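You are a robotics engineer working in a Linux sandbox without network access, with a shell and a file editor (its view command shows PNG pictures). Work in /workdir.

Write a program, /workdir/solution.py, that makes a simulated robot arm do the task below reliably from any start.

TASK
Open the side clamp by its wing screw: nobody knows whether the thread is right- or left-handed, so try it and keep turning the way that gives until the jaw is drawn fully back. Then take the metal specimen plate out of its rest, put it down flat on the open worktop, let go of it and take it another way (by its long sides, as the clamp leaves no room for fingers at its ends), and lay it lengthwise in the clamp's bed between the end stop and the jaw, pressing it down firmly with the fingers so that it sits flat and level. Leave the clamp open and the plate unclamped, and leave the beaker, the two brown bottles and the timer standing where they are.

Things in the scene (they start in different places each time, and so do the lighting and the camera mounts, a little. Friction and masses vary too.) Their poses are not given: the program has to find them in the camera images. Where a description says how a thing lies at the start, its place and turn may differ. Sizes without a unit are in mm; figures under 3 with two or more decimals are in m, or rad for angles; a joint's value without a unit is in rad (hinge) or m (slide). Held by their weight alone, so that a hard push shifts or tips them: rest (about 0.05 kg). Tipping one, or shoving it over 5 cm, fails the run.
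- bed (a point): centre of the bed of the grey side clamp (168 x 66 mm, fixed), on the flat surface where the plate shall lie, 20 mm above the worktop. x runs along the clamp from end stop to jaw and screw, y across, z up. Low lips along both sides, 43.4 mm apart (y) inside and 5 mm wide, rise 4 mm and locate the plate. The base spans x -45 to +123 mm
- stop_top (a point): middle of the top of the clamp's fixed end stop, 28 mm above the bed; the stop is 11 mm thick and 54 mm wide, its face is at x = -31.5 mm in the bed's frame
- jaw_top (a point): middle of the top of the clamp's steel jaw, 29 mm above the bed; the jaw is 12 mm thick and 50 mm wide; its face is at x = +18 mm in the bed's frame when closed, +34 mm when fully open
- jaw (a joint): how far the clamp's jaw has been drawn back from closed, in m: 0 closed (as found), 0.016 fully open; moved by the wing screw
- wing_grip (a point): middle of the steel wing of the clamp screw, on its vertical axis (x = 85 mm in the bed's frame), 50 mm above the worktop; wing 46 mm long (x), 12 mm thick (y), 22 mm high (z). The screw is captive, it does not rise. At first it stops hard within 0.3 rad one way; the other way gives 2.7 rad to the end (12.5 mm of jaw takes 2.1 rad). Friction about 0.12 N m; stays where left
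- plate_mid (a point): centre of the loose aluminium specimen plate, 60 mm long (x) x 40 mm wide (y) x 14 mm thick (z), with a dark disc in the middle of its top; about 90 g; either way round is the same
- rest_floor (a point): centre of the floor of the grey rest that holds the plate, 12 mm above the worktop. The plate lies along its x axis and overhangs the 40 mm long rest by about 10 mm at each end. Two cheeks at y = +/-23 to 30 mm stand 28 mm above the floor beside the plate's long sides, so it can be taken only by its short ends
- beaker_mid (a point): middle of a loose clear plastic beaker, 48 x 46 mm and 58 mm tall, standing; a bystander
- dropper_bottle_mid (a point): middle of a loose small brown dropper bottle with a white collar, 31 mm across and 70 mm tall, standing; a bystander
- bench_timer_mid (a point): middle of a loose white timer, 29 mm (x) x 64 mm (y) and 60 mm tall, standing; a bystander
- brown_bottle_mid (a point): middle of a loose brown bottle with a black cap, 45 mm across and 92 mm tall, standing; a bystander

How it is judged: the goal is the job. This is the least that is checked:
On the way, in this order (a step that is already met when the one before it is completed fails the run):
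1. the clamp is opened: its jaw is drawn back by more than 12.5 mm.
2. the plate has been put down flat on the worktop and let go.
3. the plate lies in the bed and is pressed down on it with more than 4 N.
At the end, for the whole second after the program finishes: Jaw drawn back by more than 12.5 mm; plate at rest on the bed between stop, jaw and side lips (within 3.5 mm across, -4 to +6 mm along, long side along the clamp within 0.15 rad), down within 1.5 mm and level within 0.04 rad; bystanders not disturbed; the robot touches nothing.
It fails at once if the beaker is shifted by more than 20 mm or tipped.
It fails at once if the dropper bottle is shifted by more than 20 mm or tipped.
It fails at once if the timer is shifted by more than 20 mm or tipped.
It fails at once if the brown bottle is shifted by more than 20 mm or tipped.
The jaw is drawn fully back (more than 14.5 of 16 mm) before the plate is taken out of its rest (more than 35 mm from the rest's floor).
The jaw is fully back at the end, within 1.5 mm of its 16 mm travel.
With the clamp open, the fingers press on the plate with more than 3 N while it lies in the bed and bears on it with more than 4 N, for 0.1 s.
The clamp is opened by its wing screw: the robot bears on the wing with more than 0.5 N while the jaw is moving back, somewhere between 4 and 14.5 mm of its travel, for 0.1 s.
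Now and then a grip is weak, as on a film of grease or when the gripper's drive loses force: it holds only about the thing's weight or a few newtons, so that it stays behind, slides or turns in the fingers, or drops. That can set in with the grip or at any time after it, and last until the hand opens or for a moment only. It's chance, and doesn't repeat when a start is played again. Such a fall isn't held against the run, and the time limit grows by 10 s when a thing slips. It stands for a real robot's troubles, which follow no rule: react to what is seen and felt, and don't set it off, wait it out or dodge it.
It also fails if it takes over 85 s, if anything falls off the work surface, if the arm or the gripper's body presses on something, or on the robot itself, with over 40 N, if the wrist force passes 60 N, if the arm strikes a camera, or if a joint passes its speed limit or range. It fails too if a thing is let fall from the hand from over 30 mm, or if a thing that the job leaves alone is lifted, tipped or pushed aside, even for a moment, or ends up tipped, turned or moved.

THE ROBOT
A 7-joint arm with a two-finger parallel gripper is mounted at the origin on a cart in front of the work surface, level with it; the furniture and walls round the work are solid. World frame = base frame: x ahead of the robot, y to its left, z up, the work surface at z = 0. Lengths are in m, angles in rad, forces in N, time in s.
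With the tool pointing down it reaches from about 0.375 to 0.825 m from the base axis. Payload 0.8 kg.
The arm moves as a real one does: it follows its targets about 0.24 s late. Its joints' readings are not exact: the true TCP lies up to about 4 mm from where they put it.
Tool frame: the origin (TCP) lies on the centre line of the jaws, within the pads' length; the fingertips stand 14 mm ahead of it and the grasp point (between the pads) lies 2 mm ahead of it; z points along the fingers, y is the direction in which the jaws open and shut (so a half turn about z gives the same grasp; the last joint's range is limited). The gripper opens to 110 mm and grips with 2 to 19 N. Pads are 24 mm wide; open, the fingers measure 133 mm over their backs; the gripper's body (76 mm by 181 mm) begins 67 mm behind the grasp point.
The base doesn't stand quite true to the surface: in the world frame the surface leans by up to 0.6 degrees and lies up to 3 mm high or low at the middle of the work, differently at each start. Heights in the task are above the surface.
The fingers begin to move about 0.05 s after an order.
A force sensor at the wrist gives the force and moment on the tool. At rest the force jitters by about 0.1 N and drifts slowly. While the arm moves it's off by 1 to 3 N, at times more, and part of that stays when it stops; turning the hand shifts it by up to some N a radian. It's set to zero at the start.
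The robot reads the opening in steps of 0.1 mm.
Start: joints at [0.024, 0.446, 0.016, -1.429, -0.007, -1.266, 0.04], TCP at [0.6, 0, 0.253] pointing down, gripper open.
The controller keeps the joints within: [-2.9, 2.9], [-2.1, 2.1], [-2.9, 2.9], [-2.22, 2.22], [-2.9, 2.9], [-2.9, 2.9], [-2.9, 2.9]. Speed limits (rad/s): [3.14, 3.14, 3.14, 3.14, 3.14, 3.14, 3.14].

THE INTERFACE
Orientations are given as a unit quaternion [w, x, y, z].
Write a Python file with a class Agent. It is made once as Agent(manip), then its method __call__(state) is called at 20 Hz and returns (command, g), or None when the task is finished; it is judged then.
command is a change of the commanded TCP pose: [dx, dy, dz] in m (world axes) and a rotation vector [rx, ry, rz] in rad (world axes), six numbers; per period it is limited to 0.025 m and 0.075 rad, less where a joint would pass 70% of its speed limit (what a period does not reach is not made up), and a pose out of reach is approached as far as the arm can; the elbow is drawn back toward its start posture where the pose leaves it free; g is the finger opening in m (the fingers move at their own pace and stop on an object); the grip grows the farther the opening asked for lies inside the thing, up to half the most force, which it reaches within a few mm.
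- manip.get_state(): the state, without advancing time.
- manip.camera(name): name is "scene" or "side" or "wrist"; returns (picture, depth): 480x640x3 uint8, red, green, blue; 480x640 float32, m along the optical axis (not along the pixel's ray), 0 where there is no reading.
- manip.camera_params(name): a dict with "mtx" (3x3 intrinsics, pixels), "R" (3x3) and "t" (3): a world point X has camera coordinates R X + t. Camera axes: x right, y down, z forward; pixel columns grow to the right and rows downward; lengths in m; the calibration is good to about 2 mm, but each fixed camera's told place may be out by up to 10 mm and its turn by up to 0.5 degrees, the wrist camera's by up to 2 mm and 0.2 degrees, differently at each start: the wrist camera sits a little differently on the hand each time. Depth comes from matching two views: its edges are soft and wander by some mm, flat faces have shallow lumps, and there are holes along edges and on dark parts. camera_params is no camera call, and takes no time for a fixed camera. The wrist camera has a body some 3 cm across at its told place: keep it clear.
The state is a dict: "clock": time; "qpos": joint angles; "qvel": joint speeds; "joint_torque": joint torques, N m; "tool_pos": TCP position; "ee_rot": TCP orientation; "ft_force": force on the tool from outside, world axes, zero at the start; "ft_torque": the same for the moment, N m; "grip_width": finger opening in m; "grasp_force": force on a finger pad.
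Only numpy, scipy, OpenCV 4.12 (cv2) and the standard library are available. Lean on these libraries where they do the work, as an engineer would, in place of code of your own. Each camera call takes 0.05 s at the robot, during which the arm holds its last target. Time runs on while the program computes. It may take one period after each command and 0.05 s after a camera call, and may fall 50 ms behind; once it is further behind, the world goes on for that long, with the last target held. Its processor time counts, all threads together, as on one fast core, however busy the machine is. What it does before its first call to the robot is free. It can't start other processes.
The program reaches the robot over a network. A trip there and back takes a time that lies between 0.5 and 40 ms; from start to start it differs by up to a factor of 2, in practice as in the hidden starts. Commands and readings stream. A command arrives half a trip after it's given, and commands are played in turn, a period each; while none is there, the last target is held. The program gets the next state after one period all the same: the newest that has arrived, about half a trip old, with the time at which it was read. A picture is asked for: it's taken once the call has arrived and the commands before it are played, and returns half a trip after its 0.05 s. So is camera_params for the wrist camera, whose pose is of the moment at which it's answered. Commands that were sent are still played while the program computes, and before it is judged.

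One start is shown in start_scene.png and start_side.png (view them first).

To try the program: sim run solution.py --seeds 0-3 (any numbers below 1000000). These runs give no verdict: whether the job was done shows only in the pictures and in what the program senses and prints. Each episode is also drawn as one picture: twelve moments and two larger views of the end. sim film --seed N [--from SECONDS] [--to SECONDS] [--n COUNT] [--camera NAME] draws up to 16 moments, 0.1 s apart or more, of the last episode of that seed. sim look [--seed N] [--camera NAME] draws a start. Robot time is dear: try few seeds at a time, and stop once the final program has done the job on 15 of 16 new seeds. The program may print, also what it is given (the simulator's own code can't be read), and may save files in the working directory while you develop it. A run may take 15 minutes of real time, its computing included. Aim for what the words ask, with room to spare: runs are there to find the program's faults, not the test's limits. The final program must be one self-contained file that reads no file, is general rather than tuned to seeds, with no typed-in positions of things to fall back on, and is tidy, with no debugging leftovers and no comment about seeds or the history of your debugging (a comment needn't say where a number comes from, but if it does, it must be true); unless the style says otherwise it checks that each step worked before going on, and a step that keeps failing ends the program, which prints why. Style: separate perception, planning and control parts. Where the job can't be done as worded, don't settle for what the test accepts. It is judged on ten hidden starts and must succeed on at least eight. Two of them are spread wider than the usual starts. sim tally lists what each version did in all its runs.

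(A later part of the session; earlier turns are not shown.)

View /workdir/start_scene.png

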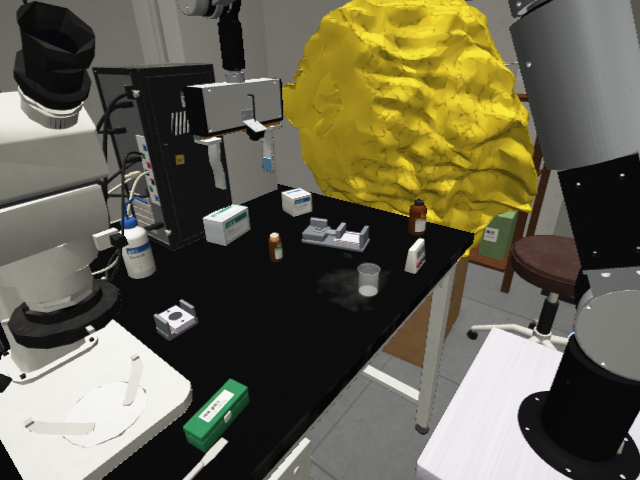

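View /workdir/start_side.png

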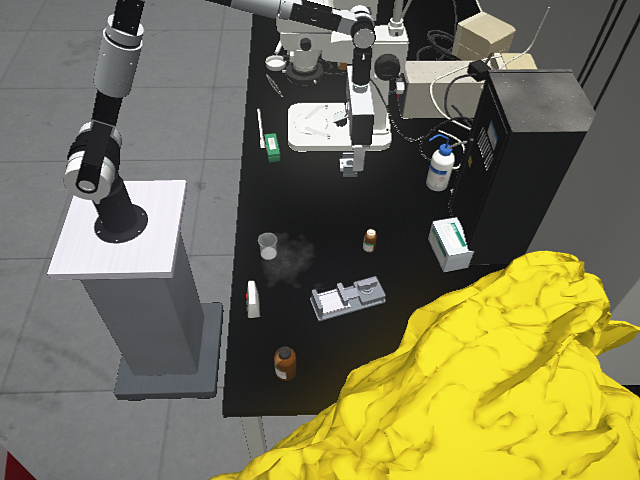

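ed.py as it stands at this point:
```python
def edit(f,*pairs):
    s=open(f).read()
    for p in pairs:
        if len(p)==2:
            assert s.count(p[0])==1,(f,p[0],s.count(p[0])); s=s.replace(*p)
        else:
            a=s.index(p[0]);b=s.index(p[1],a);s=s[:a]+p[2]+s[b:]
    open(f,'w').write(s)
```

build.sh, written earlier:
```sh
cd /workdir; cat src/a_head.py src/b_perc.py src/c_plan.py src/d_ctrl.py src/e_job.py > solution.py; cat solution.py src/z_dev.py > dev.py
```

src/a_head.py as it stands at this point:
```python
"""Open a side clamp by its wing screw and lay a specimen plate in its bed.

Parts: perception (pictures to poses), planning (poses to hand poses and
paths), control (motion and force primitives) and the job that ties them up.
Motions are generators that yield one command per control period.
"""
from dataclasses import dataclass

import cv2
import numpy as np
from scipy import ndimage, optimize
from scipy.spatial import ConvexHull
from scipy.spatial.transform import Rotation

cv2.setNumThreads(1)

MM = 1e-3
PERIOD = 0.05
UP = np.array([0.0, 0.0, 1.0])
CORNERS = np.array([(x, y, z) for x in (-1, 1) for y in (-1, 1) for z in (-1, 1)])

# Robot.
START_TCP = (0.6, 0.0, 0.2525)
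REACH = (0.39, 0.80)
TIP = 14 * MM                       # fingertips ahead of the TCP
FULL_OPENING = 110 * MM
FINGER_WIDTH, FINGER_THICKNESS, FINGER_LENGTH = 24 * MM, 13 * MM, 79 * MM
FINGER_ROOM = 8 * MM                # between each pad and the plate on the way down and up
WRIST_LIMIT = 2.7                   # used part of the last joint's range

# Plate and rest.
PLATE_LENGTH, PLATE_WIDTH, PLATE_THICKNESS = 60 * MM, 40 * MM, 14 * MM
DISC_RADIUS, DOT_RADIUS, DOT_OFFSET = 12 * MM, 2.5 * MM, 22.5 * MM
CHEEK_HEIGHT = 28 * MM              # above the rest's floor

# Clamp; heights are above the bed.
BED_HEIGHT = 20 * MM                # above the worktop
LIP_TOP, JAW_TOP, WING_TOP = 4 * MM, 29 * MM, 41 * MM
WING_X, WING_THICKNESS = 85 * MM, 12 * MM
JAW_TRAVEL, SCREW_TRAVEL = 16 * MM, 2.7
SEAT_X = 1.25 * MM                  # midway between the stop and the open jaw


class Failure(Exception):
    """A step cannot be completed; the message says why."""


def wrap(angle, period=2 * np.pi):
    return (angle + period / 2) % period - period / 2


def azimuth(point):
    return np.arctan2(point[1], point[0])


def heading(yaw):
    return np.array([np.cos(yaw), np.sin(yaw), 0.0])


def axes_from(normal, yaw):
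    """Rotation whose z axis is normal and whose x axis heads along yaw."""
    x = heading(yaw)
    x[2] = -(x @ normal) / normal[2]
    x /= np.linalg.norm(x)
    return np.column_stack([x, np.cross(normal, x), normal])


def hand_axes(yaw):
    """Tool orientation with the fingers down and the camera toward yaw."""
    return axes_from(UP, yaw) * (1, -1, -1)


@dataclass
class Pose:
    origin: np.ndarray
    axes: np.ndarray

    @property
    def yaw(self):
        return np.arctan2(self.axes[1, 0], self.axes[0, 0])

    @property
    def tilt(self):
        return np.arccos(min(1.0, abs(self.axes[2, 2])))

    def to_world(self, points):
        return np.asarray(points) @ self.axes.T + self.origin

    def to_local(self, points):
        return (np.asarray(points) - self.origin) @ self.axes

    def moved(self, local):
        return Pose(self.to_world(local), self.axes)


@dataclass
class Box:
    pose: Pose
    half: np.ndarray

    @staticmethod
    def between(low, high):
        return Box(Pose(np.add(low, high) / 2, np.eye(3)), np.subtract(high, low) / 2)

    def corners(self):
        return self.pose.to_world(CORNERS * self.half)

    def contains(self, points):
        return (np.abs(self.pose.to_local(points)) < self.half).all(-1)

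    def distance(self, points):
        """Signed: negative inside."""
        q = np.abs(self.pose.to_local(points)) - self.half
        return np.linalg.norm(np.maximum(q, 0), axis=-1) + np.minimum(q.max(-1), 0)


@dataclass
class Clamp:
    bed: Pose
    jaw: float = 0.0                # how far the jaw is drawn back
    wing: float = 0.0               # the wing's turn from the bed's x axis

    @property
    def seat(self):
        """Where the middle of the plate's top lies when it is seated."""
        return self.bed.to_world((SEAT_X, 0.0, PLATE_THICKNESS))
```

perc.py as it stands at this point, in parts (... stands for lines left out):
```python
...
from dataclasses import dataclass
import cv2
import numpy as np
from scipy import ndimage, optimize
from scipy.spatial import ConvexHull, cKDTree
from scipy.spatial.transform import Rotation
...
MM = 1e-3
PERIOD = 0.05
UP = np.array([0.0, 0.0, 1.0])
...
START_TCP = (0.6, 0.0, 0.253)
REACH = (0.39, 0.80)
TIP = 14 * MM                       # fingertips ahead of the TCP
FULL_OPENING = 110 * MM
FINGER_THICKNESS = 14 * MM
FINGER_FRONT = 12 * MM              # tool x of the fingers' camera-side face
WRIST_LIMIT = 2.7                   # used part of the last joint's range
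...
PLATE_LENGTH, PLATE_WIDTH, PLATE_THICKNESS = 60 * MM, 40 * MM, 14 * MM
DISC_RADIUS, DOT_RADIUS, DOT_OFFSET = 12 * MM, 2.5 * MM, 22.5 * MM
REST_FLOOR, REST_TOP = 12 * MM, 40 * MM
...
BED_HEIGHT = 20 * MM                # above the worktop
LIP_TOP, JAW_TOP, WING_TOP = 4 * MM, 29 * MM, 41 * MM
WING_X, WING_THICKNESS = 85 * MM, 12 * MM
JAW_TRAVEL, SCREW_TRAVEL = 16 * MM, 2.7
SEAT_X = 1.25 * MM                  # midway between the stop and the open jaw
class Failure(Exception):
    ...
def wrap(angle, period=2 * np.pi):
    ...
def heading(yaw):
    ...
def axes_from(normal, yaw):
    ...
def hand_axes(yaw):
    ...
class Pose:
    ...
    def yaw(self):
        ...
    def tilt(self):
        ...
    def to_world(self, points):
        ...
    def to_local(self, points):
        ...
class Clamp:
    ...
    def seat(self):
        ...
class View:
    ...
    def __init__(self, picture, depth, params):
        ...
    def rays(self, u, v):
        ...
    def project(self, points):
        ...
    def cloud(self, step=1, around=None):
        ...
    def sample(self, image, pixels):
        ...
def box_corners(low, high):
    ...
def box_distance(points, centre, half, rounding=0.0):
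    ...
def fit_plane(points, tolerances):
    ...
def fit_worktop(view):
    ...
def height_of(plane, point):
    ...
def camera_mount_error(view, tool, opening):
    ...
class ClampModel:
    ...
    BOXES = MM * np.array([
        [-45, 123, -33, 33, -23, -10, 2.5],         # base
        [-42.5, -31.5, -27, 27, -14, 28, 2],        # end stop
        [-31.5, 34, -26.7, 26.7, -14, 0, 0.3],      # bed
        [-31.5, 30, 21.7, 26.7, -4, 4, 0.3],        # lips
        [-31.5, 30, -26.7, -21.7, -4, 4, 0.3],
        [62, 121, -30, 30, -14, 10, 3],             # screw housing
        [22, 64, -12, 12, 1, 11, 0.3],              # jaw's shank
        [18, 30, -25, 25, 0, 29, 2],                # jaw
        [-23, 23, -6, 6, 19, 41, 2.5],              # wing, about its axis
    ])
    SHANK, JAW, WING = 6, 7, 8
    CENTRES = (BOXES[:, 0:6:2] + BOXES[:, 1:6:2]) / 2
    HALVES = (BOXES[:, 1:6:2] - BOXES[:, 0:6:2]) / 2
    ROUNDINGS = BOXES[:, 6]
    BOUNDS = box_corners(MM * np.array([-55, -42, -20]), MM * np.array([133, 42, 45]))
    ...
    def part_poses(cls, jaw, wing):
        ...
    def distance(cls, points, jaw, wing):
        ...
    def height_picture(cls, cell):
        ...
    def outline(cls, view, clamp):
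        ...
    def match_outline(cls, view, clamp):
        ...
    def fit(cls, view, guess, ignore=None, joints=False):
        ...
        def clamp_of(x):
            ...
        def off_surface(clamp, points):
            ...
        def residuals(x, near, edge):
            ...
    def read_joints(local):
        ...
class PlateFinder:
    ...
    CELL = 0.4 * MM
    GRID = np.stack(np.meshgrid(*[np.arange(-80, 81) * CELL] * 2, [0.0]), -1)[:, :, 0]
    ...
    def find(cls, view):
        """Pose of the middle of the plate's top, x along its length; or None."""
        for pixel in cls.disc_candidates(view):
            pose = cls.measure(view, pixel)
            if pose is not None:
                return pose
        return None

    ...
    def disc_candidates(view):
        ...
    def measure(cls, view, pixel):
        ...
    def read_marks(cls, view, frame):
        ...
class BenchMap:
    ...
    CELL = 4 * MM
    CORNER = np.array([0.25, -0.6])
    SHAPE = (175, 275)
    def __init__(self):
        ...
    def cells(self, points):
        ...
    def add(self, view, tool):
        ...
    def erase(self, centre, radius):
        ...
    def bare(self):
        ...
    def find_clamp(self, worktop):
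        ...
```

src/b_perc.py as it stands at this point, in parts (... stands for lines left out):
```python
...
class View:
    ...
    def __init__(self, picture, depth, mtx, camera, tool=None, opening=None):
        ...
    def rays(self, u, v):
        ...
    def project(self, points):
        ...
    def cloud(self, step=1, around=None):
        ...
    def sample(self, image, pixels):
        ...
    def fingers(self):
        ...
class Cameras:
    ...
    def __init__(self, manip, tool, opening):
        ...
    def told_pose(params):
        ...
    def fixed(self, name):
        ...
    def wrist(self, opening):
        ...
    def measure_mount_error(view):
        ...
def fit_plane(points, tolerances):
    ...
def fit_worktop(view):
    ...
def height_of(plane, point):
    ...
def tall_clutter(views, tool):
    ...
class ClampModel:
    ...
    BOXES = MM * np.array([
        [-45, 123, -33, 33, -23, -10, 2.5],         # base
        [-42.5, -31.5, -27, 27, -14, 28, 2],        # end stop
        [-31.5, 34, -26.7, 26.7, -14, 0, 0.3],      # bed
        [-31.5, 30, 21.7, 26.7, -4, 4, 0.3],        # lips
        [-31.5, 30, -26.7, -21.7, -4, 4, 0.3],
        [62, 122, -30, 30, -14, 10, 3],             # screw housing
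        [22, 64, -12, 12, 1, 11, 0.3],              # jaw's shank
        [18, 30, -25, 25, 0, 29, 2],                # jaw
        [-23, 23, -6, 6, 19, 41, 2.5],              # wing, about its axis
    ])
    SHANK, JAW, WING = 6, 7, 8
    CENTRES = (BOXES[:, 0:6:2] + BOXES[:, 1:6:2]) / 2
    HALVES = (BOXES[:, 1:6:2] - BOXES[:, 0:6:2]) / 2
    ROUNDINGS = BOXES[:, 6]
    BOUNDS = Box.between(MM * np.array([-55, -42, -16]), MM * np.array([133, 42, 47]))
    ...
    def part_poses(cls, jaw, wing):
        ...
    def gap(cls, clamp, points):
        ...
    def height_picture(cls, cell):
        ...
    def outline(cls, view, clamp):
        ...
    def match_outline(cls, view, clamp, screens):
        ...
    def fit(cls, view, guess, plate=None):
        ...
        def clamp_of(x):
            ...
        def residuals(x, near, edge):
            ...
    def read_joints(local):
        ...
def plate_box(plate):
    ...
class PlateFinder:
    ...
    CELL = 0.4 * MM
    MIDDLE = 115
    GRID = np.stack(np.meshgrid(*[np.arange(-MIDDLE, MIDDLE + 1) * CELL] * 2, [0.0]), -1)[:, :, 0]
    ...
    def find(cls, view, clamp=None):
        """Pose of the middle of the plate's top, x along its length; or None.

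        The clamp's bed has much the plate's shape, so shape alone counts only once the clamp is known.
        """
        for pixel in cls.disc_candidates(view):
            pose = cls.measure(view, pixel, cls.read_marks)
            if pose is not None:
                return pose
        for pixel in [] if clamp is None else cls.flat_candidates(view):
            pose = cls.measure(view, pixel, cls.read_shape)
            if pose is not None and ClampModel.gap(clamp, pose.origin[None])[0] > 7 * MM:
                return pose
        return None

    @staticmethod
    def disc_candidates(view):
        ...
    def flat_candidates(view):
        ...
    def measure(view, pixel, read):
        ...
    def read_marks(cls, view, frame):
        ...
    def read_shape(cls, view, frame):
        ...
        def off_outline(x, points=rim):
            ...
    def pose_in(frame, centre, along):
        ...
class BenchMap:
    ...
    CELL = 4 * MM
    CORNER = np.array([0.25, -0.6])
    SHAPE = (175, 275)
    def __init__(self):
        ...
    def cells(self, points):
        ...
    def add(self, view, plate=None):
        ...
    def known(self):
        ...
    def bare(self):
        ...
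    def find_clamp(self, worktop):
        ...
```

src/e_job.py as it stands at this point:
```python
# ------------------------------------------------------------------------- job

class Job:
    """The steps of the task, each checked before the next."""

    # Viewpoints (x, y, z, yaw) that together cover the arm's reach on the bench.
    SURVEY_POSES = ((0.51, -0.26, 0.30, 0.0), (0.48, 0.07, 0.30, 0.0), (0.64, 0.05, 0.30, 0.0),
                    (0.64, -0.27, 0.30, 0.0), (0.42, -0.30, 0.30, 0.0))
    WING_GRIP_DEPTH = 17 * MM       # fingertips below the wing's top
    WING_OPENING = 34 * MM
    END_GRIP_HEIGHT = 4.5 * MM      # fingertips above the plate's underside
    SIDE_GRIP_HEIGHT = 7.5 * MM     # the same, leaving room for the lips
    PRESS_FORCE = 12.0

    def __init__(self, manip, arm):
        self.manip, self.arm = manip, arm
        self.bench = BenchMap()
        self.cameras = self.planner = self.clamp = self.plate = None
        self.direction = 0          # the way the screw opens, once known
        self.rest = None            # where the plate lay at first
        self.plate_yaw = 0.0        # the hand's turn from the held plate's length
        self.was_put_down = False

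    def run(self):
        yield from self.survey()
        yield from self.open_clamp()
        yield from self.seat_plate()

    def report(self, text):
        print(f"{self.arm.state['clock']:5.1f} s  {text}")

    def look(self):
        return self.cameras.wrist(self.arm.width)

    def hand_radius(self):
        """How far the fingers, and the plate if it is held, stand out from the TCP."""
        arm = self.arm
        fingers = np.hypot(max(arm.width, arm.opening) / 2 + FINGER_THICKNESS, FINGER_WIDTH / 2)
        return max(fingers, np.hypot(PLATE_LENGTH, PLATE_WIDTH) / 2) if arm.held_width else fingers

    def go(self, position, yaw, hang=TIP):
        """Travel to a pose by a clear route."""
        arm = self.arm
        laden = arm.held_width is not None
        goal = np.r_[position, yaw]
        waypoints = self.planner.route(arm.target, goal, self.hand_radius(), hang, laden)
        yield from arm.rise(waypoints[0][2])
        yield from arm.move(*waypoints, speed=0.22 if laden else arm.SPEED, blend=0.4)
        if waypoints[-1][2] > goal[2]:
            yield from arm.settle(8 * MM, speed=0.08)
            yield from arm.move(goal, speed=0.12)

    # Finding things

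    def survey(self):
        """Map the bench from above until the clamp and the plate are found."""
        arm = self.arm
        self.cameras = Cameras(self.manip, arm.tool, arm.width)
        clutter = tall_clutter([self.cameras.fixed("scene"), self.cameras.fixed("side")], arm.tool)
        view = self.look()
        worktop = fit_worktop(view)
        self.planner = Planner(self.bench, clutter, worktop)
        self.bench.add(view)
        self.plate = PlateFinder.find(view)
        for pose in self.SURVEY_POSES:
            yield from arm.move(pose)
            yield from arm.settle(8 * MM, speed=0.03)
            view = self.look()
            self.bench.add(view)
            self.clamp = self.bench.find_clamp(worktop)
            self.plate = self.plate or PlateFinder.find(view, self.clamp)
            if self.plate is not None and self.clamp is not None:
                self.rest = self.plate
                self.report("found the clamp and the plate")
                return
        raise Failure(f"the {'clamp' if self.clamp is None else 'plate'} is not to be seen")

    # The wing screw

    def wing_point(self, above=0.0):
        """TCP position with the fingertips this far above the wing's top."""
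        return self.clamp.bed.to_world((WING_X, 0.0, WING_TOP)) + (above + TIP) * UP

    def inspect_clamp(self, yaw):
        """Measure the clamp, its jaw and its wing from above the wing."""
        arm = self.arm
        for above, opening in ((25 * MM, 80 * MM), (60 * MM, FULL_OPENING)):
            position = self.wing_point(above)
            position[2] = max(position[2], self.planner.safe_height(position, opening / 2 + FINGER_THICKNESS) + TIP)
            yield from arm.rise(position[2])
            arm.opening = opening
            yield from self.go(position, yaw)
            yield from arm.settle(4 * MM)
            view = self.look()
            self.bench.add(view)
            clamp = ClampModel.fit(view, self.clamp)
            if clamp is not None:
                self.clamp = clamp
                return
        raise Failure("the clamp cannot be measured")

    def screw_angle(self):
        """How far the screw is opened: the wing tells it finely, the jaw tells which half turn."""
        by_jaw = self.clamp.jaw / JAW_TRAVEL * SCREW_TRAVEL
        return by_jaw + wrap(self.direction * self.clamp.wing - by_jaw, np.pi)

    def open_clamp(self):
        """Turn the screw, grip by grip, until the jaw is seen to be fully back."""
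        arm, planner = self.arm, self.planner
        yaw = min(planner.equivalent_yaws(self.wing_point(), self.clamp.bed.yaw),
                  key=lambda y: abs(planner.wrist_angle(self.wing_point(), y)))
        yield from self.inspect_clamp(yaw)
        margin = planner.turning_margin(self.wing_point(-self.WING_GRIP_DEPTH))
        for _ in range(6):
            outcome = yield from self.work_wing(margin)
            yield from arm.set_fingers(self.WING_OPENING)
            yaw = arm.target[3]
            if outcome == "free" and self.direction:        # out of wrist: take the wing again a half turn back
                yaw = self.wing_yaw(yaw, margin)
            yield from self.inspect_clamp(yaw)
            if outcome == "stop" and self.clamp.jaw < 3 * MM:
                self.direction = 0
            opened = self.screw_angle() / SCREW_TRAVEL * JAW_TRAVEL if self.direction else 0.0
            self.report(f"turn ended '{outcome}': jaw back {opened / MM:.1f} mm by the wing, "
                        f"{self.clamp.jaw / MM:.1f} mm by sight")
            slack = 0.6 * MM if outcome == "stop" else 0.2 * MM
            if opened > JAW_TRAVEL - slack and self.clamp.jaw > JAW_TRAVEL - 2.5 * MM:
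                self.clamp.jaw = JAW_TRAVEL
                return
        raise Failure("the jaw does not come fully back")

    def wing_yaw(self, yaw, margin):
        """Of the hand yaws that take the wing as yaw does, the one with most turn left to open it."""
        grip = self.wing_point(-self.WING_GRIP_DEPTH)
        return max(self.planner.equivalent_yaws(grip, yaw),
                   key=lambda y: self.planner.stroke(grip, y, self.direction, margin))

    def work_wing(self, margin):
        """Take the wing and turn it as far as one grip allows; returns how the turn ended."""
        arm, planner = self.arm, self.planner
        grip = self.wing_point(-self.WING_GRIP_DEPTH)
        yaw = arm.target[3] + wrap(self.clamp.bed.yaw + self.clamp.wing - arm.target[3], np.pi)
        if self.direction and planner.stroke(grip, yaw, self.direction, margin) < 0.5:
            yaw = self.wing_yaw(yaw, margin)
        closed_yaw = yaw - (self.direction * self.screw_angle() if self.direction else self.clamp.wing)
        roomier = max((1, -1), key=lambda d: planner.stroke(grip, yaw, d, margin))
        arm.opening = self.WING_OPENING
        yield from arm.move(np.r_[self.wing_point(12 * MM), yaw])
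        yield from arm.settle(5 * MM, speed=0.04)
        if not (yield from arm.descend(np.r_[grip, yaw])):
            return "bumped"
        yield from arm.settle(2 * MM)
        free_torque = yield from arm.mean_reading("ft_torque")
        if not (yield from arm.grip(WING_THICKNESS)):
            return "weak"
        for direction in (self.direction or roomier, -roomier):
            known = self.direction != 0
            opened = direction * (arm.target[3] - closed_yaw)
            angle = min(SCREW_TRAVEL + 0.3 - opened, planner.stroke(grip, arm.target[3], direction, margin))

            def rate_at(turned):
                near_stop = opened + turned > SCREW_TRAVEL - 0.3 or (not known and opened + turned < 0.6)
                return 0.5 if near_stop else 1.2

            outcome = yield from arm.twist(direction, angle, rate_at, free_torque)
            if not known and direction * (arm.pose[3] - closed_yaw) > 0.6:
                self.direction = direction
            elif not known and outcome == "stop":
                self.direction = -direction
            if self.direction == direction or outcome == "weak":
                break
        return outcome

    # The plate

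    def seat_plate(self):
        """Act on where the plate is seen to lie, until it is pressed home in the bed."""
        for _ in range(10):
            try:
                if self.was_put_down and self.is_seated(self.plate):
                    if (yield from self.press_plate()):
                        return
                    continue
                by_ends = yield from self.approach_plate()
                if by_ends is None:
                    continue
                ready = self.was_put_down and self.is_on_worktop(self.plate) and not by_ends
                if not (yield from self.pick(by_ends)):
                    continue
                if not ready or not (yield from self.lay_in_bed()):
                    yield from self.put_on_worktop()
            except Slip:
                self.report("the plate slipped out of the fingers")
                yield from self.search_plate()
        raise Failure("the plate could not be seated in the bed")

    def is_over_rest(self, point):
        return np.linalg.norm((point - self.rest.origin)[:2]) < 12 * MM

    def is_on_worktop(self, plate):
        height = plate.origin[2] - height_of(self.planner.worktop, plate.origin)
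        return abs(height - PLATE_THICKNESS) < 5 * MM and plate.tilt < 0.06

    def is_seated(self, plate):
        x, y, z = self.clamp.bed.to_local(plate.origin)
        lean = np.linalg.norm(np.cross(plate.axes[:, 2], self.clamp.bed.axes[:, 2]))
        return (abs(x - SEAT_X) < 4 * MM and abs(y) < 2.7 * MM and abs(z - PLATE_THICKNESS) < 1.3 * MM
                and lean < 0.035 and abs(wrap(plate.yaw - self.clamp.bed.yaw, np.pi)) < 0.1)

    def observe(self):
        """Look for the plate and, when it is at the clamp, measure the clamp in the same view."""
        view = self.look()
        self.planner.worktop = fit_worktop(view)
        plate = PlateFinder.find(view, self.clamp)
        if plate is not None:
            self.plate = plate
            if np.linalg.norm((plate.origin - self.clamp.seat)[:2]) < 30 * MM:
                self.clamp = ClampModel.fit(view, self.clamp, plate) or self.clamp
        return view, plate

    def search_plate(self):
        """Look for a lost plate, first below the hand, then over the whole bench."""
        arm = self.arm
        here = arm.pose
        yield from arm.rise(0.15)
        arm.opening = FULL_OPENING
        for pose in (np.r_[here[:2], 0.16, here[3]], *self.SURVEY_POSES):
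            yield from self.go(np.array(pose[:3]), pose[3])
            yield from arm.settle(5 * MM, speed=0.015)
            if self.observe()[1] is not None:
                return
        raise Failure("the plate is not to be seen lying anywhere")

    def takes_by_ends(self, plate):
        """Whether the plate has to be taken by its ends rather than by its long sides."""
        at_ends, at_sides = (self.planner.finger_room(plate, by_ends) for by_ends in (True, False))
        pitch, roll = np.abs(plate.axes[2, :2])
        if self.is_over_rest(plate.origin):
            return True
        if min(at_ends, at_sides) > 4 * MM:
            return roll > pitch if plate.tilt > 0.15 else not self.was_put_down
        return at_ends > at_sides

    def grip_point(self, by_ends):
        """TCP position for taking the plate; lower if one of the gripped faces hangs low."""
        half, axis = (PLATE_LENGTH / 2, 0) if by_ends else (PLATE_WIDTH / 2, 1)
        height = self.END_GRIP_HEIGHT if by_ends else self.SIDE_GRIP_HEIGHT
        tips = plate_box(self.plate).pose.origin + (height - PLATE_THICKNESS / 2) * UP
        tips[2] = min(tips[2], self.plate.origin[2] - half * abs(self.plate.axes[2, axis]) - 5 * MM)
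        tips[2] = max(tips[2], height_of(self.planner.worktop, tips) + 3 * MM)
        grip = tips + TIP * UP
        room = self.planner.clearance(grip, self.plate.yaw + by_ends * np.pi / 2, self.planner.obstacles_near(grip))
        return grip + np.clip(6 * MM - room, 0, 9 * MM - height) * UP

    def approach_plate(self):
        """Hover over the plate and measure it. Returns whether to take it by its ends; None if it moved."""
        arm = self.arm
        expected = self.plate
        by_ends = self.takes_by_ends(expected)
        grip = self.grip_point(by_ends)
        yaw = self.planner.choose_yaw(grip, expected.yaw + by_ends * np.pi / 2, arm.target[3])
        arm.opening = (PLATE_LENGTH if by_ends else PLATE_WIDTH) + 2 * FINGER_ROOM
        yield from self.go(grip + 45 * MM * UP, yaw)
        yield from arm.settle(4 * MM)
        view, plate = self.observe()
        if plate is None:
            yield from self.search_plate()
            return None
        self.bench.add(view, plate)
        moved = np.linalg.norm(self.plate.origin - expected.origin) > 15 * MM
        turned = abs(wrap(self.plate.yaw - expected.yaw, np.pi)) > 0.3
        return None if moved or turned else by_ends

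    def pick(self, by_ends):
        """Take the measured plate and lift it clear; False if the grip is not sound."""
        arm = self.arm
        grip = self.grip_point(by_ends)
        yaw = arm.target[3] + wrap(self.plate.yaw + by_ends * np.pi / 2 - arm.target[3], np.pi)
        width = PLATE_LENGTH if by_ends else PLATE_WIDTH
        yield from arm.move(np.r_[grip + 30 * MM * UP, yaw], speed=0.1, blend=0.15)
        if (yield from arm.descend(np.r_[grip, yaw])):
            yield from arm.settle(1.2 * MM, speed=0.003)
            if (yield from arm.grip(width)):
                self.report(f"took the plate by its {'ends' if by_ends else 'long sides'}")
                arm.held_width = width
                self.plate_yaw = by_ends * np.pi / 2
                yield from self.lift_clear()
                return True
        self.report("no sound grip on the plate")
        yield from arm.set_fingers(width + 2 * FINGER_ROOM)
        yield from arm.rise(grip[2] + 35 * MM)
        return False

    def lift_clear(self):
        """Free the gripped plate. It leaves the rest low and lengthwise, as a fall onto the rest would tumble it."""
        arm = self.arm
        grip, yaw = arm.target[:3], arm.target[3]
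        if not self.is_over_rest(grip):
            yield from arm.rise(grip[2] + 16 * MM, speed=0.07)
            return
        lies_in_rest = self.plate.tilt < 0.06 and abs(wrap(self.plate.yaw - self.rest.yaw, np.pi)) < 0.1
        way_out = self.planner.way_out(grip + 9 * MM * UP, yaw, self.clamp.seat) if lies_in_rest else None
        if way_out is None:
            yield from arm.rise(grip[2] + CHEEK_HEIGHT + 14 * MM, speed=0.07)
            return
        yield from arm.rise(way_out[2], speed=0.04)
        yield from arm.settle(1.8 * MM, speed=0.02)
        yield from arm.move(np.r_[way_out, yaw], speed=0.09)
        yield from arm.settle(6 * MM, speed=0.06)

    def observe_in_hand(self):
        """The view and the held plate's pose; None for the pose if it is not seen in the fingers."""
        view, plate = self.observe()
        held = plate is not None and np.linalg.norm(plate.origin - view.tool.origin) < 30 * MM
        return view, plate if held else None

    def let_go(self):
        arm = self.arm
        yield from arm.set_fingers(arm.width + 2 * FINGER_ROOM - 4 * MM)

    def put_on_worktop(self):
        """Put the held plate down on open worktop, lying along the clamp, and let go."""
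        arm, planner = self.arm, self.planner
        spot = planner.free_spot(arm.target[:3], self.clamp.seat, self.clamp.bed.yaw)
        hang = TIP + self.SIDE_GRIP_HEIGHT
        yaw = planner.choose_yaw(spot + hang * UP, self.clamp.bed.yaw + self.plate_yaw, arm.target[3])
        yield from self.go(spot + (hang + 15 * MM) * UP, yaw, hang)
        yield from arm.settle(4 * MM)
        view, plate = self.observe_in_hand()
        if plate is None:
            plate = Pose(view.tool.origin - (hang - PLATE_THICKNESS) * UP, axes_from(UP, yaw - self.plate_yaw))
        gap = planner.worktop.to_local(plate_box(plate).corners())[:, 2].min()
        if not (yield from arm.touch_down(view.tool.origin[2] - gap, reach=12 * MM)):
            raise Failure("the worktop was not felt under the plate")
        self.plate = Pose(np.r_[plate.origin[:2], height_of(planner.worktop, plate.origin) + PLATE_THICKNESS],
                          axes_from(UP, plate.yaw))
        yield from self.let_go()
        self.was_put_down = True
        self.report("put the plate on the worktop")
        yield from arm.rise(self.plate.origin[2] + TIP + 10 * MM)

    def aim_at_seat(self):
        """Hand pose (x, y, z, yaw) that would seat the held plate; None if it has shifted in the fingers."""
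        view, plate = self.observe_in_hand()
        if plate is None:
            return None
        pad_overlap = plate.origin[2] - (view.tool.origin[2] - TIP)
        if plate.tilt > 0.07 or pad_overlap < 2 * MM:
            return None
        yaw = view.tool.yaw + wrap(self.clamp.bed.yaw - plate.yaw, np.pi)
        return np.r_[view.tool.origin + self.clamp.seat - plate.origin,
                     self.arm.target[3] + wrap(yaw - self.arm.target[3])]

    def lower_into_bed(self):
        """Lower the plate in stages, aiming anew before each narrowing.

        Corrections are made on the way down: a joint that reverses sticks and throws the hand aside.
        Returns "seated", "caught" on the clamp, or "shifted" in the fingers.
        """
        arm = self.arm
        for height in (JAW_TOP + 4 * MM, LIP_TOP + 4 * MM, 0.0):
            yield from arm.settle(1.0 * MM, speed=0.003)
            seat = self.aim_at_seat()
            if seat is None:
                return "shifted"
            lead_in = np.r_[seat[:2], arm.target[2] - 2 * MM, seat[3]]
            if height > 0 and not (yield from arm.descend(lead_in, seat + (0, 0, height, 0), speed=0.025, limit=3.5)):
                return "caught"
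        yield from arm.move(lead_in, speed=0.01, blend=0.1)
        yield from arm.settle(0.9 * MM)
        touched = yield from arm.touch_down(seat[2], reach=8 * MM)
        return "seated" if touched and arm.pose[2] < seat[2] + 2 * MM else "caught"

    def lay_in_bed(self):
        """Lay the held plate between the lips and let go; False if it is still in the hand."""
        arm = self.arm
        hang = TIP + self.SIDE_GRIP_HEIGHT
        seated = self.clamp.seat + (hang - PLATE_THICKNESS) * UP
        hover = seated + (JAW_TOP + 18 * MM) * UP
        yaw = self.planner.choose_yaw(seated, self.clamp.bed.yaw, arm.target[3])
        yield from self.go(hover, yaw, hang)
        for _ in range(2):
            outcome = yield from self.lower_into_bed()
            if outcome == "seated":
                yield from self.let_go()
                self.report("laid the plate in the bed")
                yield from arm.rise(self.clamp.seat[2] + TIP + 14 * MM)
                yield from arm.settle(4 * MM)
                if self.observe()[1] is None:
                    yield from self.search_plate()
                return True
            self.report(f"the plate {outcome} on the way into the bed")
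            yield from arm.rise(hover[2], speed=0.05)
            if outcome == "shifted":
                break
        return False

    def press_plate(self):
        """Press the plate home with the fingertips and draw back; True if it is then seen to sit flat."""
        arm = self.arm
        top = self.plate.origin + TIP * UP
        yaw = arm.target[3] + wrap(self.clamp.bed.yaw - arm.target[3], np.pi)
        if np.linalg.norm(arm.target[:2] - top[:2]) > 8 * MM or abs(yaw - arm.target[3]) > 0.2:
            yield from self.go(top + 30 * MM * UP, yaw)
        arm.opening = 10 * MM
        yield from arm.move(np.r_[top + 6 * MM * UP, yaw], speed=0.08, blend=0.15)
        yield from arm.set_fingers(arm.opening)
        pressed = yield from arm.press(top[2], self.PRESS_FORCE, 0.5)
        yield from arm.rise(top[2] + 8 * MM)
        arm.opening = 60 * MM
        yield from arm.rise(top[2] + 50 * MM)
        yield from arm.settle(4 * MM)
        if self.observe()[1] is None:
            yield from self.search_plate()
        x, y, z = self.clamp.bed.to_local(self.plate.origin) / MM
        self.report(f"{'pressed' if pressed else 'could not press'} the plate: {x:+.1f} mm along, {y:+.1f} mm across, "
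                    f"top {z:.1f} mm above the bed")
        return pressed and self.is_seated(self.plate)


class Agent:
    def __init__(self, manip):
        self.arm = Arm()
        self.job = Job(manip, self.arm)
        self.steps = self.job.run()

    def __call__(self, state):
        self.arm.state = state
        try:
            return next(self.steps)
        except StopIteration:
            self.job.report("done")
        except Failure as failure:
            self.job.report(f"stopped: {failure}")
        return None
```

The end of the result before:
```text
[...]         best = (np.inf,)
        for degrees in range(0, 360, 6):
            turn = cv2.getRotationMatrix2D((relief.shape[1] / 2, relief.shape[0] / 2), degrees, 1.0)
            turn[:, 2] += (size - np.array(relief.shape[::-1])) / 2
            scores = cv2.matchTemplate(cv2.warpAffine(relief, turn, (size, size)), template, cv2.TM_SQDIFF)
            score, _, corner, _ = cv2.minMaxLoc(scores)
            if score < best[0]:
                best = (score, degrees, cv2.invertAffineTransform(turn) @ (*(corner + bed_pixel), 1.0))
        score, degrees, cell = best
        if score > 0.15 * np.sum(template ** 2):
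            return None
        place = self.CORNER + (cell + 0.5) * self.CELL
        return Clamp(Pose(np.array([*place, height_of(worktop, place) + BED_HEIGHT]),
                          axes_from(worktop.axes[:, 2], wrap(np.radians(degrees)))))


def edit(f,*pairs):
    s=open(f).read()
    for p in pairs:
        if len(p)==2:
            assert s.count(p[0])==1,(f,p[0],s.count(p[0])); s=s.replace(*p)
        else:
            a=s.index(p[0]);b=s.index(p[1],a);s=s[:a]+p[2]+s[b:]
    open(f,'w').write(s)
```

```bash
cd /workdir && cat > e1.py <<'EOF'
from ed import edit
edit('src/a_head.py',('''@dataclass
class Box:''','''@dataclass
class Plate(Pose):
    """The middle of the plate's upper face, x along its length."""
    marks_seen: bool = False


@dataclass
class Box:'''))
edit('src/b_perc.py',
('''        """Pose of the middle of the plate's top, x along its length; or None.

''','''        """The plate, or None.

'''),
('''            if pose is not None:
                return pose
        for pixel in []''','''            if pose is not None:
                return Plate(pose.origin, pose.axes, marks_seen=True)
        for pixel in []'''),
('''pose.origin[None])[0] > 7 * MM:
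                return pose
''','''pose.origin[None])[0] > 7 * MM:
                x, y, z = clamp.bed.to_local(pose.origin)
                if abs(x - SEAT_X) < 8 * MM and abs(y) < 15 * MM and z < JAW_TOP:
                    x = SEAT_X      # in depth its ends merge with the stop and the jaw, which confine it
                return Plate(clamp.bed.to_world((x, y, z)), pose.axes)
'''))
edit('src/e_job.py',
('''        self.plate = Pose(np.r_[plate.origin[:2], height_of(planner.worktop, plate.origin) + PLATE_THICKNESS],
                          axes_from(UP, plate.yaw))''','''        self.plate = Plate(np.r_[plate.origin[:2], height_of(planner.worktop, plate.origin) + PLATE_THICKNESS],
                           axes_from(UP, plate.yaw))'''),
('''        self.report(f"{'pressed' if pressed else 'could not press'} the plate: {x:+.1f} mm along, {y:+.1f} mm across, "
                    f"top {z:.1f} mm above the bed")
''','''        along = f"{x:+.1f} mm along" if self.plate.marks_seen else "no disc seen (it may lie face down)"
        self.report(f"{'pressed' if pressed else 'could not press'} the plate: {along}, {y:+.1f} mm across, "
                    f"top {z:.1f} mm above the bed")
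'''))
EOF
python e1.py && sh build.sh && sed "s/^DROPS = .*/DROPS = [('rest',.024),('clamp',.072)]/" dev.py > drop2.py && sed "s/^DROPS = .*/DROPS = []\nPlateFinder.disc_candidates = staticmethod(lambda view: [])/" dev.py > drop1.py && sim run drop1.py --seeds 26 2>&1 | tail -50; cat src/z_dev.py
```

```bash
cd /workdir && cat src/c_plan.py src/d_ctrl.py
```

```text
seed 26: ran (47.55 s, 1.13 s of it while the program computed)
  peaks (forces smoothed over 0.04 s; joint_speed as a share of its limit): {'wrist_N': 12.82, 'joint_speed': 0.43}
  printed:
      1.8 s  found the clamp and the plate
     15.1 s  turn ended 'free': jaw back 15.9 mm by the wing, 16.6 mm by sight
          obs 18.2 tool [-3.1  2.7 49. ] tilt 0.013 bed [ -39.5 -438.9    7.6] yaw -0.814 [560.6  97.6  16.6]
     20.1 s  took the plate by its ends
          obs 25.2 tool [2.1 0.5 4.2] tilt 0.013 bed [ -59.6 -132.5   14.2] yaw -0.041 [560.6  97.6  16.6]
     27.0 s  put the plate on the worktop
          obs 29.6 tool [-0.1  1.4 52.3] tilt 0.012 bed [ -57.9 -134.3   -6. ] yaw -0.037 [560.6  97.6  16.6]
     32.1 s  took the plate by its long sides
          obs 35.5 tool [1.  0.4 7.3] tilt 0.014 bed [ 1.3 -0.  61.5] yaw -0.009 [561.4  97.5  16.1]
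          obs 36.9 tool [1.  0.4 7.3] tilt 0.012 bed [ 0.9  0.  47.3] yaw -0.000 [561.5  97.5  16. ]
          obs 38.7 tool [1.  0.4 7.3] tilt 0.010 bed [ 1.4  0.2 22.1] yaw -0.000 [561.4  97.3  16. ]
     40.5 s  laid the plate in the bed
          obs 41.2 tool [ 1.6  0.3 26.7] tilt 0.012 bed [ 1.   0.2 14.2] yaw 0.006 [561.6  97.3  16.4]
          obs 45.8 tool [ 0.4 -0.6 63. ] tilt 0.011 bed [ 1.7  1.1 14.1] yaw 0.002 [561.1  97.5  16.5]
     45.8 s  pressed the plate: no disc seen (it may lie face down), +1.1 mm across, top 14.1 mm above the bed
     45.8 s  done
    max q7 2.51 carry z 62 slid True
    saved 5050_388 mount [-1.71 -0.32  0.  ]
seed 26 drawn, picture: /workdir/pics/film_47_26.png
1 run


DROPS = []
import pickle, os, time, traceback, sys
_Agent = Agent
class _M:
    def __init__(s, m, rec): s.m = m; s.rec = rec
    def camera(s, n):
        r = s.m.camera(n); s.rec.append([n, r[0], r[1], None, s.owner.arm.state]); return r
    def camera_params(s, n):
        p = s.m.camera_params(n)
        if s.rec and s.rec[-1][0] == n: s.rec[-1][3] = p
        else: s.pars[n] = p
        return p
class Agent(_Agent):
    def __init__(s, m):
        s.fr = []; s.log = []; s.mm = _M(m, s.fr); s.mm.owner = s; s.mm.pars = {}; s.saved = False
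        super().__init__(s.mm)
        s.obs = []
        look = s.job.observe
        def observe(*a, **k):
            v, p = look(*a, **k); j = s.job
            if p is not None:
                print('      obs %.1f' % s.arm.state['clock'], 'tool', np.round(v.tool.to_local(p.origin) / MM, 1), 'tilt %.3f' % p.tilt,
                      'bed', np.round(j.clamp.bed.to_local(p.origin) / MM, 1), 'yaw %.3f' % wrap(p.yaw - j.clamp.bed.yaw, np.pi), np.round(j.clamp.bed.origin / MM, 1))
            else: print('      obs none')
            return v, p
        s.job.observe = observe
    def final(s):
        out = []
        for n in ('scene', 'side'):
            a = [f for f in s.fr if f[0] == n][0][1]; b = s.mm.m.camera(n)[0]
            out.append(np.hstack([a, b, cv2.absdiff(cv2.GaussianBlur(a, (3, 3), 0), cv2.GaussianBlur(b, (3, 3), 0))]))
        key = '%d_%d' % tuple(np.round(s.mm.pars['side']['t'][:2] * -1e4))
        cv2.imwrite(f'/workdir/data/diff_{key}.png', np.vstack(out)[..., ::-1])
    def inject(s, st, r, name):
        if not hasattr(s, 'todo'): s.todo = list(DROPS); s.left = 0
        j = s.job; p = st['tool_pos']
        if s.todo and s.todo[0][0] == 'wing':
            if 'twist' in name:
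                s.y0 = getattr(s, 'y0', s.arm.target[3])
                if abs(s.arm.target[3] - s.y0) > s.todo[0][1]: s.weak = True
            if getattr(s, 'weak', False):
                if r[1] > 0.02: s.weak = False; s.todo.pop(0); print('   >> forced weak wing grip ended', round(st['clock'], 1))
                else: return r[0], st['grip_width'] + 0.0002
        elif s.todo and s.arm.held_width is not None:
            kind, d = s.todo[0]
            hit = {'lift': lambda: j.plate_yaw > 0 and p[2] > j.rest.origin[2] + 0.004 + d,
                   'rest': lambda: j.plate_yaw > 0 and np.linalg.norm((p - j.rest.origin)[:2]) > d,
                   'clamp': lambda: 'lay_in_bed' in name and np.linalg.norm((p - j.clamp.seat)[:2]) < d}[kind]()
            if hit: s.todo.pop(0); s.left = 7; s.w = st['grip_width'] + 0.003; print('   >> forced drop', kind, d, round(st['clock'], 1))
        if s.left: s.left -= 1; return r[0], s.w
        return r
    def save(s):
        j = s.job
        key = '%d_%d' % tuple(np.round(s.mm.pars['side']['t'][:2] * -1e4)) if 'side' in s.mm.pars else 'x'
        pickle.dump(dict(log=s.log, fr=s.fr, pars=s.mm.pars, bench=(j.bench.heights, j.bench.seen), clutter=j.planner.clutter if j.planner else None), open(f'/workdir/data/run_{key}.pkl', 'wb'))
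        L = s.log; carry = [l[0]['tool_pos'][2] for l in L if 'put_on_worktop/go' in l[3]] or [0]
        print('max q7 %.2f' % max(abs(l[0]['qpos'][6]) for l in L), 'carry z %.0f' % (max(carry) * 1e3), 'slid', any('lift_clear/move' in l[3] for l in L))
        print('saved', key, 'mount', np.round(j.cameras.mount_error / MM, 2))
    def __call__(s, st):
        try: r = super().__call__(st)
        except Exception:
            print(traceback.format_exc()); r = None
        g = s.steps; names = []
        while g is not None and hasattr(g, 'gi_code'): names.append(g.gi_code.co_name); g = g.gi_yieldfrom
        s.log.append((st, s.arm.target.copy(), s.arm.opening, '/'.join(n for n in names[1:] if n != 'step')))
        if r is None: s.final()
        else: r = s.inject(st, r, s.log[-1][3])
        if r is None or (st['clock'] > 83 and not s.saved): s.save(); s.saved = True
        return r
```

```text
# -------------------------------------------------------------------- planning

class Planner:
    """Chooses hand turns, paths and a place on the worktop that keep clear of things."""

    # The hand above the fingers, in tool axes: body, wrist, camera.
    HAND = [Box.between(MM * np.array(low), MM * np.array(high)) for low, high in (
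        ((-38, -91, -150), (38, 91, -65)),
        ((-45, -45, -330), (45, 45, -150)),
        ((30, -32, -157), (102, 6, -117)))]
    ROOM = 30 * MM                  # clearance beyond which more is worth nothing
    UNSEEN_HEIGHT = 92 * MM         # the tallest bystander may stand where no view reached

    def __init__(self, bench, clutter, worktop):
        self.bench, self.clutter, self.worktop = bench, clutter, worktop

    def obstacles_near(self, position):
        raised = self.bench.heights > 6 * MM
        places = self.bench.places[raised]
        tops = np.column_stack([places, self.bench.heights[raised] + height_of(self.worktop, position)])
        points = np.vstack([tops, self.clutter])
        return points[np.linalg.norm(points[:, :2] - position[:2], axis=1) < 0.11 + 2 * self.ROOM]

    def clearance(self, position, yaw, points):
        """Distance of the hand's body and camera from the points, up to ROOM."""
        local = Pose(position, hand_axes(yaw)).to_local(points)
        return min(box.distance(local).min(initial=self.ROOM) for box in self.HAND)

    def crowding(self, positions, yaw):
        """0 if the hand has ample room at all the positions, 1 if it would just touch something."""
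        room = min(self.clearance(p, yaw, self.obstacles_near(p)) for p in positions)
        return (1 - room / self.ROOM) ** 2

    @staticmethod
    def wrist_angle(position, yaw):
        return azimuth(position) - yaw

    def equivalent_yaws(self, position, yaw):
        """The hand yaws a whole number of half turns from yaw that the wrist can take."""
        yaws = wrap(yaw, np.pi) + np.pi * np.arange(-2, 3)
        return [y for y in yaws if abs(self.wrist_angle(position, y)) < WRIST_LIMIT]

    def choose_yaw(self, position, yaw, present, rise=60 * MM):
        """Of the equivalent yaws for working at position, the roomiest and nearest to the present one."""
        def cost(y):
            return (10 * self.crowding([position, position + rise * UP], y) + abs(y - present)
                    + 0.5 * abs(self.wrist_angle(position, y)))
        return min(self.equivalent_yaws(position, yaw), key=cost)

    def turning_room(self, position, yaws, rise=45 * MM):
        """Clearance at each yaw of a hand that works at position and is raised above it."""
        points = self.obstacles_near(position)
        points = np.vstack([points, points - rise * UP])
        return np.array([self.clearance(position, yaw, points) for yaw in yaws])

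    def turning_margin(self, position):
        """The largest clearance, up to 15 mm, that leaves the hand more than a half turn at position."""
        room = self.turning_room(position, azimuth(position) + np.arange(-WRIST_LIMIT, WRIST_LIMIT, 0.1))
        return min(15 * MM, np.lib.stride_tricks.sliding_window_view(room, 37).min(1).max() - MM)

    def stroke(self, position, yaw, direction, margin):
        """How far the hand can turn from yaw within the wrist's range, keeping a margin from things."""
        limit = WRIST_LIMIT + direction * self.wrist_angle(position, yaw)
        angles = np.arange(0.0, limit, 0.1)
        tight = self.turning_room(position, yaw + direction * angles) < margin
        return max(0.0, angles[tight.argmax()] - 0.1 if tight.any() else limit)

    def skyline(self, radius):
        """Height of the tallest thing within radius of each cell of the map."""
        beside_tall = cv2.dilate(self.bench.heights, np.ones((5, 5), np.uint8)) > 65 * MM
        unseen = ~self.bench.known() | (beside_tall & ~self.bench.seen)     # a black cap may give no depth
        heights = np.where(unseen, np.float32(self.UNSEEN_HEIGHT), self.bench.heights)
        size = 2 * int(radius / self.bench.CELL) + 1
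        return cv2.dilate(heights, cv2.getStructuringElement(cv2.MORPH_ELLIPSE, (size, size)))

    def safe_height(self, position, radius):
        """World z that clears everything within radius of a position."""
        return height_of(self.worktop, position) + self.skyline(radius + 14 * MM)[self.bench.cells(position)] + 12 * MM

    def route(self, start, goal, radius, hang, laden):
        """Three waypoints that cross from above start to above goal; all are (x, y, z, yaw).

        The hand reaches hang below and radius around the TCP. A laden hand keeps low and off
        other things, so that a slip ends on bare worktop.
        """
        skyline = self.skyline(radius + 14 * MM)
        span = (goal - start)[:3]
        aside = np.cross(UP, span) / max(np.hypot(*span[:2]), MM)
        floor = max(height_of(self.worktop, start), height_of(self.worktop, goal)) + hang + 12 * MM
        options = []
        for detour in (0.0, -0.04, 0.04, -0.08, 0.08, -0.13, 0.13):
            for turned in (0.5, 0.0, 1.0):      # share of the turn that is made on the first leg
                via = np.r_[start[:3] + span / 2 + detour * aside, start[3] + turned * (goal[3] - start[3])]
                track = np.vstack([np.linspace(start, via, 25), np.linspace(via, goal, 25)])
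                below = skyline[self.bench.cells(track)]
                track[:, 2] = np.maximum(track[:, 2], floor + below.max())
                length = 2 * np.linalg.norm((via - start)[:2])
                cost = length + track[0, 2] + track[-1, 2] + 0.05 * (turned != 0.5)
                reach = np.linalg.norm(track[:, :2], axis=1)
                cost += 50 * np.abs(reach - np.clip(reach, *REACH)).max()
                if laden:
                    cost += 3 * below.max() + 2 * length * np.mean(below > 6 * MM)
                options.append((cost, track))
        best = (np.inf, None)
        for cost, track in sorted(options, key=lambda option: option[0]):
            if cost < best[0]:
                cost += max(self.crowding([pose[:3]], pose[3]) for pose in track[3::6])
                best = min(best, (cost, track), key=lambda option: option[0])
        return best[1][[0, 24, -1]]

    def way_out(self, position, yaw, destination):
        """Where a hand at yaw can slide the plate lengthwise out of its rest; None if both ways are barred."""
        bare = self.bench.bare()
        for distance in (85 * MM, 68 * MM):
            ends = []
            for direction in (yaw + np.pi / 2, yaw - np.pi / 2):
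                frame = Pose(position, axes_from(UP, direction))
                swept = np.mgrid[40 * MM:distance + 54 * MM:3 * MM, -30 * MM:31 * MM:3 * MM, 0:1].reshape(3, -1).T
                end = frame.to_world((distance, 0, 0))
                if (bare[self.bench.cells(frame.to_world(swept))].all() and REACH[0] < np.hypot(*end[:2]) < REACH[1]
                        and self.crowding([(position + end) / 2, end], yaw) < 0.4):
                    ends.append(end)
            if ends:
                return min(ends, key=lambda end: np.linalg.norm(end - destination))
        return None

    def finger_room(self, plate, by_ends):
        """Distance from other things of the open fingers, lowered beside the plate's ends or sides."""
        frame = Pose(plate.origin, axes_from(UP, plate.yaw + by_ends * np.pi / 2))
        points = self.obstacles_near(plate.origin)
        points = points[points[:, 2] > plate.origin[2] - PLATE_THICKNESS + 5 * MM] * (1, 1, 0) + plate.origin[2] * UP
        points = points[plate_box(plate).distance(points) > 5 * MM]
        half = np.array([FINGER_WIDTH, FINGER_THICKNESS + FINGER_ROOM, 1.0]) / 2
        offset = (PLATE_LENGTH if by_ends else PLATE_WIDTH) / 2 + half[1]
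        return min(Box(frame.moved((0, side * offset, 0)), half).distance(points).min(initial=self.ROOM)
                   for side in (-1, 1))

    def free_spot(self, source, destination, yaw):
        """A point of open worktop, on the way, where the plate can be let go and taken across."""
        room = ndimage.distance_transform_edt(self.bench.bare())[::3, ::3] * self.bench.CELL
        places = self.bench.places[::3, ::3]
        reach = np.linalg.norm(places, axis=-1)
        cost = (np.linalg.norm(places - source[:2], axis=-1) + 1.2 * np.linalg.norm(places - destination[:2], axis=-1)
                + 8 * np.maximum(0, 0.095 - room))
        usable = (room > 62 * MM) & (reach > REACH[0] + 0.03) & (reach < REACH[1] - 0.05)
        if not usable.any():
            raise Failure("there is no open worktop to put the plate on")
        options = []
        for index in np.argsort(cost[usable])[:60:3]:
            place = places[usable][index]
            spot = np.r_[place, height_of(self.worktop, place)]
            hand = [spot + 20 * MM * UP, spot + 70 * MM * UP]
            crowding = self.crowding(hand, yaw) + min(self.crowding(hand, yaw + a) for a in (-np.pi / 2, np.pi / 2))
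            options.append((cost[usable][index] + crowding, spot))
            if crowding == 0:
                break
        return min(options, key=lambda option: option[0])[1]


# --------------------------------------------------------------------- control

class Slip(Exception):
    """The plate is no longer in the fingers."""


class Arm:
    """Motion and force primitives for a hand that points down."""

    SPEED, TURN_RATE, WRIST_RATE = 0.32, 1.45, 1.7
    HOLDING_FORCE = 5.0             # least pad force of a sound grip

    def __init__(self):
        self.state = None
        self.target = np.array([*START_TCP, 0.0])       # commanded x, y, z, yaw
        self.opening = FULL_OPENING
        self.held_width = None                          # set while the plate is carried

    @property
    def tool(self):
        return Pose(self.state["tool_pos"], Rotation.from_quat(self.state["ee_rot"], scalar_first=True).as_matrix())

    @property
    def pose(self):
        """Measured x, y, z and yaw; the yaw is unwrapped like the target's."""
        return np.r_[self.state["tool_pos"], self.target[3] + wrap(self.tool.yaw - self.target[3])]

    @property
    def width(self):
        return self.state["grip_width"]

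    def step(self, target):
        """One period toward a target; raises Slip if a carried plate is lost."""
        change = target - self.target
        change *= min(1.0, 0.024 / max(np.linalg.norm(change[:3]), 1e-9), 0.074 / max(abs(change[3]), 1e-9))
        self.target = self.target + change
        yield np.r_[change[:3], 0.0, 0.0, change[3]], self.opening
        if self.held_width is not None and self.width < self.held_width - 6 * MM:
            self.held_width = None
            raise Slip

    def trajectory(self, waypoints, speed, blend):
        """Targets, one per period, along the waypoints, with starts, corners and stops rounded."""
        points = np.vstack([self.target, waypoints])
        legs = np.diff(points, axis=0)
        wrist_turns = np.diff(azimuth(points.T)) - legs[:, 3]
        durations = np.max([np.linalg.norm(legs[:, :3], axis=1) / speed, np.abs(legs[:, 3]) / self.TURN_RATE,
                            np.abs(wrist_turns) / self.WRIST_RATE], axis=0)
        times = np.r_[0, np.cumsum(durations + 1e-6)]
        window = max(1, round(blend / PERIOD))
        clock = np.arange(2 - window, np.ceil(times[-1] / PERIOD) + window) * PERIOD
        return np.column_stack([np.convolve(np.interp(clock, times, column), np.ones(window) / window, "valid")
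                                for column in points.T])

    def move(self, *waypoints, speed=SPEED, blend=0.3):
        for target in self.trajectory(waypoints, speed, blend):
            yield from self.step(target)

    def rise(self, height, speed=0.15):
        """Straight up to a height, unless it is there already, and wait until it is nearly reached."""
        if height > self.target[2]:
            yield from self.move(np.r_[self.target[:2], height, self.target[3]], speed=speed, blend=0.2)
        for _ in range(20):
            if self.pose[2] > height - 8 * MM:
                return
            yield from self.step(self.target)

    def settle(self, tolerance=2 * MM, speed=0.008):
        """Wait until the hand is near its target and slow. The joints stick, so fine tolerances take long."""
        lever = np.array([1, 1, 0.6, 0.1])
        for _ in range(2):
            for _ in range(round(2.0 / PERIOD)):
                before, clock = self.pose, self.state["clock"]
                yield from self.step(self.target)
                error = np.linalg.norm((self.target - self.pose) * lever)
                rate = np.linalg.norm((self.pose - before) * lever) / max(self.state["clock"] - clock, PERIOD)
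                if error < tolerance and rate < speed:
                    return
            if error < 2 * MM or np.linalg.norm(self.state["ft_force"]) > 4.0:
                return
            goal, self.target = self.target, self.pose      # part of a command was not followed: give it again
            yield from self.move(goal, speed=0.05)

    def set_fingers(self, opening, patience=1.5):
        """Move the free fingers to an opening."""
        self.opening, self.held_width = opening, None
        for _ in range(round(patience / PERIOD)):
            yield from self.step(self.target)
            if abs(self.width - opening) < 3 * MM:
                return

    def grip(self, width):
        """Close on a thing of about this width; True if it is held soundly."""
        self.opening = max(0.0, width - 15 * MM)
        widths = []
        for count in range(30):
            yield from self.step(self.target)
            widths.append(self.width)
            if count >= 6 and np.ptp(widths[-3:]) < 0.3 * MM:
                break
        return abs(self.width - width) < 6 * MM and self.state["grasp_force"] > self.HOLDING_FORCE

    def mean_reading(self, key, duration=0.15):
        """Mean z part of the wrist force or torque while the target is held."""
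        readings = []
        for _ in range(round(duration / PERIOD)):
            yield from self.step(self.target)
            readings.append(self.state[key][2])
        return np.mean(readings)

    def descend(self, *waypoints, speed=0.06, limit=5.0):
        """Move down along waypoints; False, with the load taken off, if something is met on the way."""
        rest = self.state["ft_force"][2]
        for target in [*self.trajectory(waypoints, speed, 0.25), *[waypoints[-1]] * 6]:
            yield from self.step(target)
            if self.state["ft_force"][2] - rest > limit:
                yield from self.move(np.r_[self.target[:2], self.pose[2] + 3 * MM, self.target[3]], blend=0)
                return False
        return True

    def touch_down(self, expected, reach=4 * MM):
        """Lower until the load is borne, slowly about the expected height; True if it is."""
        rest = yield from self.mean_reading("ft_force")
        while True:
            above = self.target[2] - expected
            if above < -reach:
                return False
            rate = np.clip(4 * above, 4 * MM, 30 * MM)
            yield from self.step(self.target - (0, 0, rate * PERIOD, 0))
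            threshold = 1.8 if self.pose[2] < expected + 3 * MM else 4.5        # motion makes the sensor noisy
            if self.state["ft_force"][2] - rest > threshold:
                yield from self.step(np.r_[self.target[:2], self.pose[2], self.target[3]])
                return True

    def press(self, expected, force, duration):
        """Press down with a force for a duration; True if it was kept up."""
        rest = yield from self.mean_reading("ft_force")
        if not (yield from self.touch_down(expected)):
            return False
        pressed = 0.0
        for _ in range(round(4.0 / PERIOD)):
            load = self.state["ft_force"][2] - rest
            pressed = pressed + PERIOD if load > 0.75 * force else 0.0
            if pressed >= duration:
                return True
            yield from self.step(self.target - (0, 0, np.clip(0.02 * (force - load), -0.5, 0.2) * MM, 0))
        return False

    def twist(self, direction, angle, rate_at, free_torque):
        """Turn a gripped wing by up to angle, giving way to side forces.

        rate_at gives the turn rate for the angle turned so far; free_torque is the sensor's reading
        with the wing let go. Returns "stop" if the screw stopped hard, "weak" if the grip gave
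        way without that, else "free".
        """
        rest_force, width = self.state["ft_force"][:2], self.width
        commanded, rate, idle = 0.0, 0.0, 0
        while idle < 8:
            rate = min(rate + 4 * PERIOD, rate_at(commanded))
            turn = min(rate * PERIOD, angle - commanded)
            commanded += turn
            idle += turn <= 0
            side = self.state["ft_force"][:2] - rest_force
            give = np.clip(0.01 * (side - np.clip(side, -3, 3)), -0.15, 0.15) * MM
            yield from self.step(self.target + (*give, 0, direction * turn))
            torque = -direction * (self.state["ft_torque"][2] - free_torque)
            width = min(width, self.width)
            if torque > 0.36 or self.width > width + 2 * MM:     # a blocked wing prises the fingers apart
                yield from self.move(np.r_[self.target[:3], self.pose[3] - 0.05 * direction], blend=0)
                return "stop" if torque > 0.24 else "weak"
        return "free"
```

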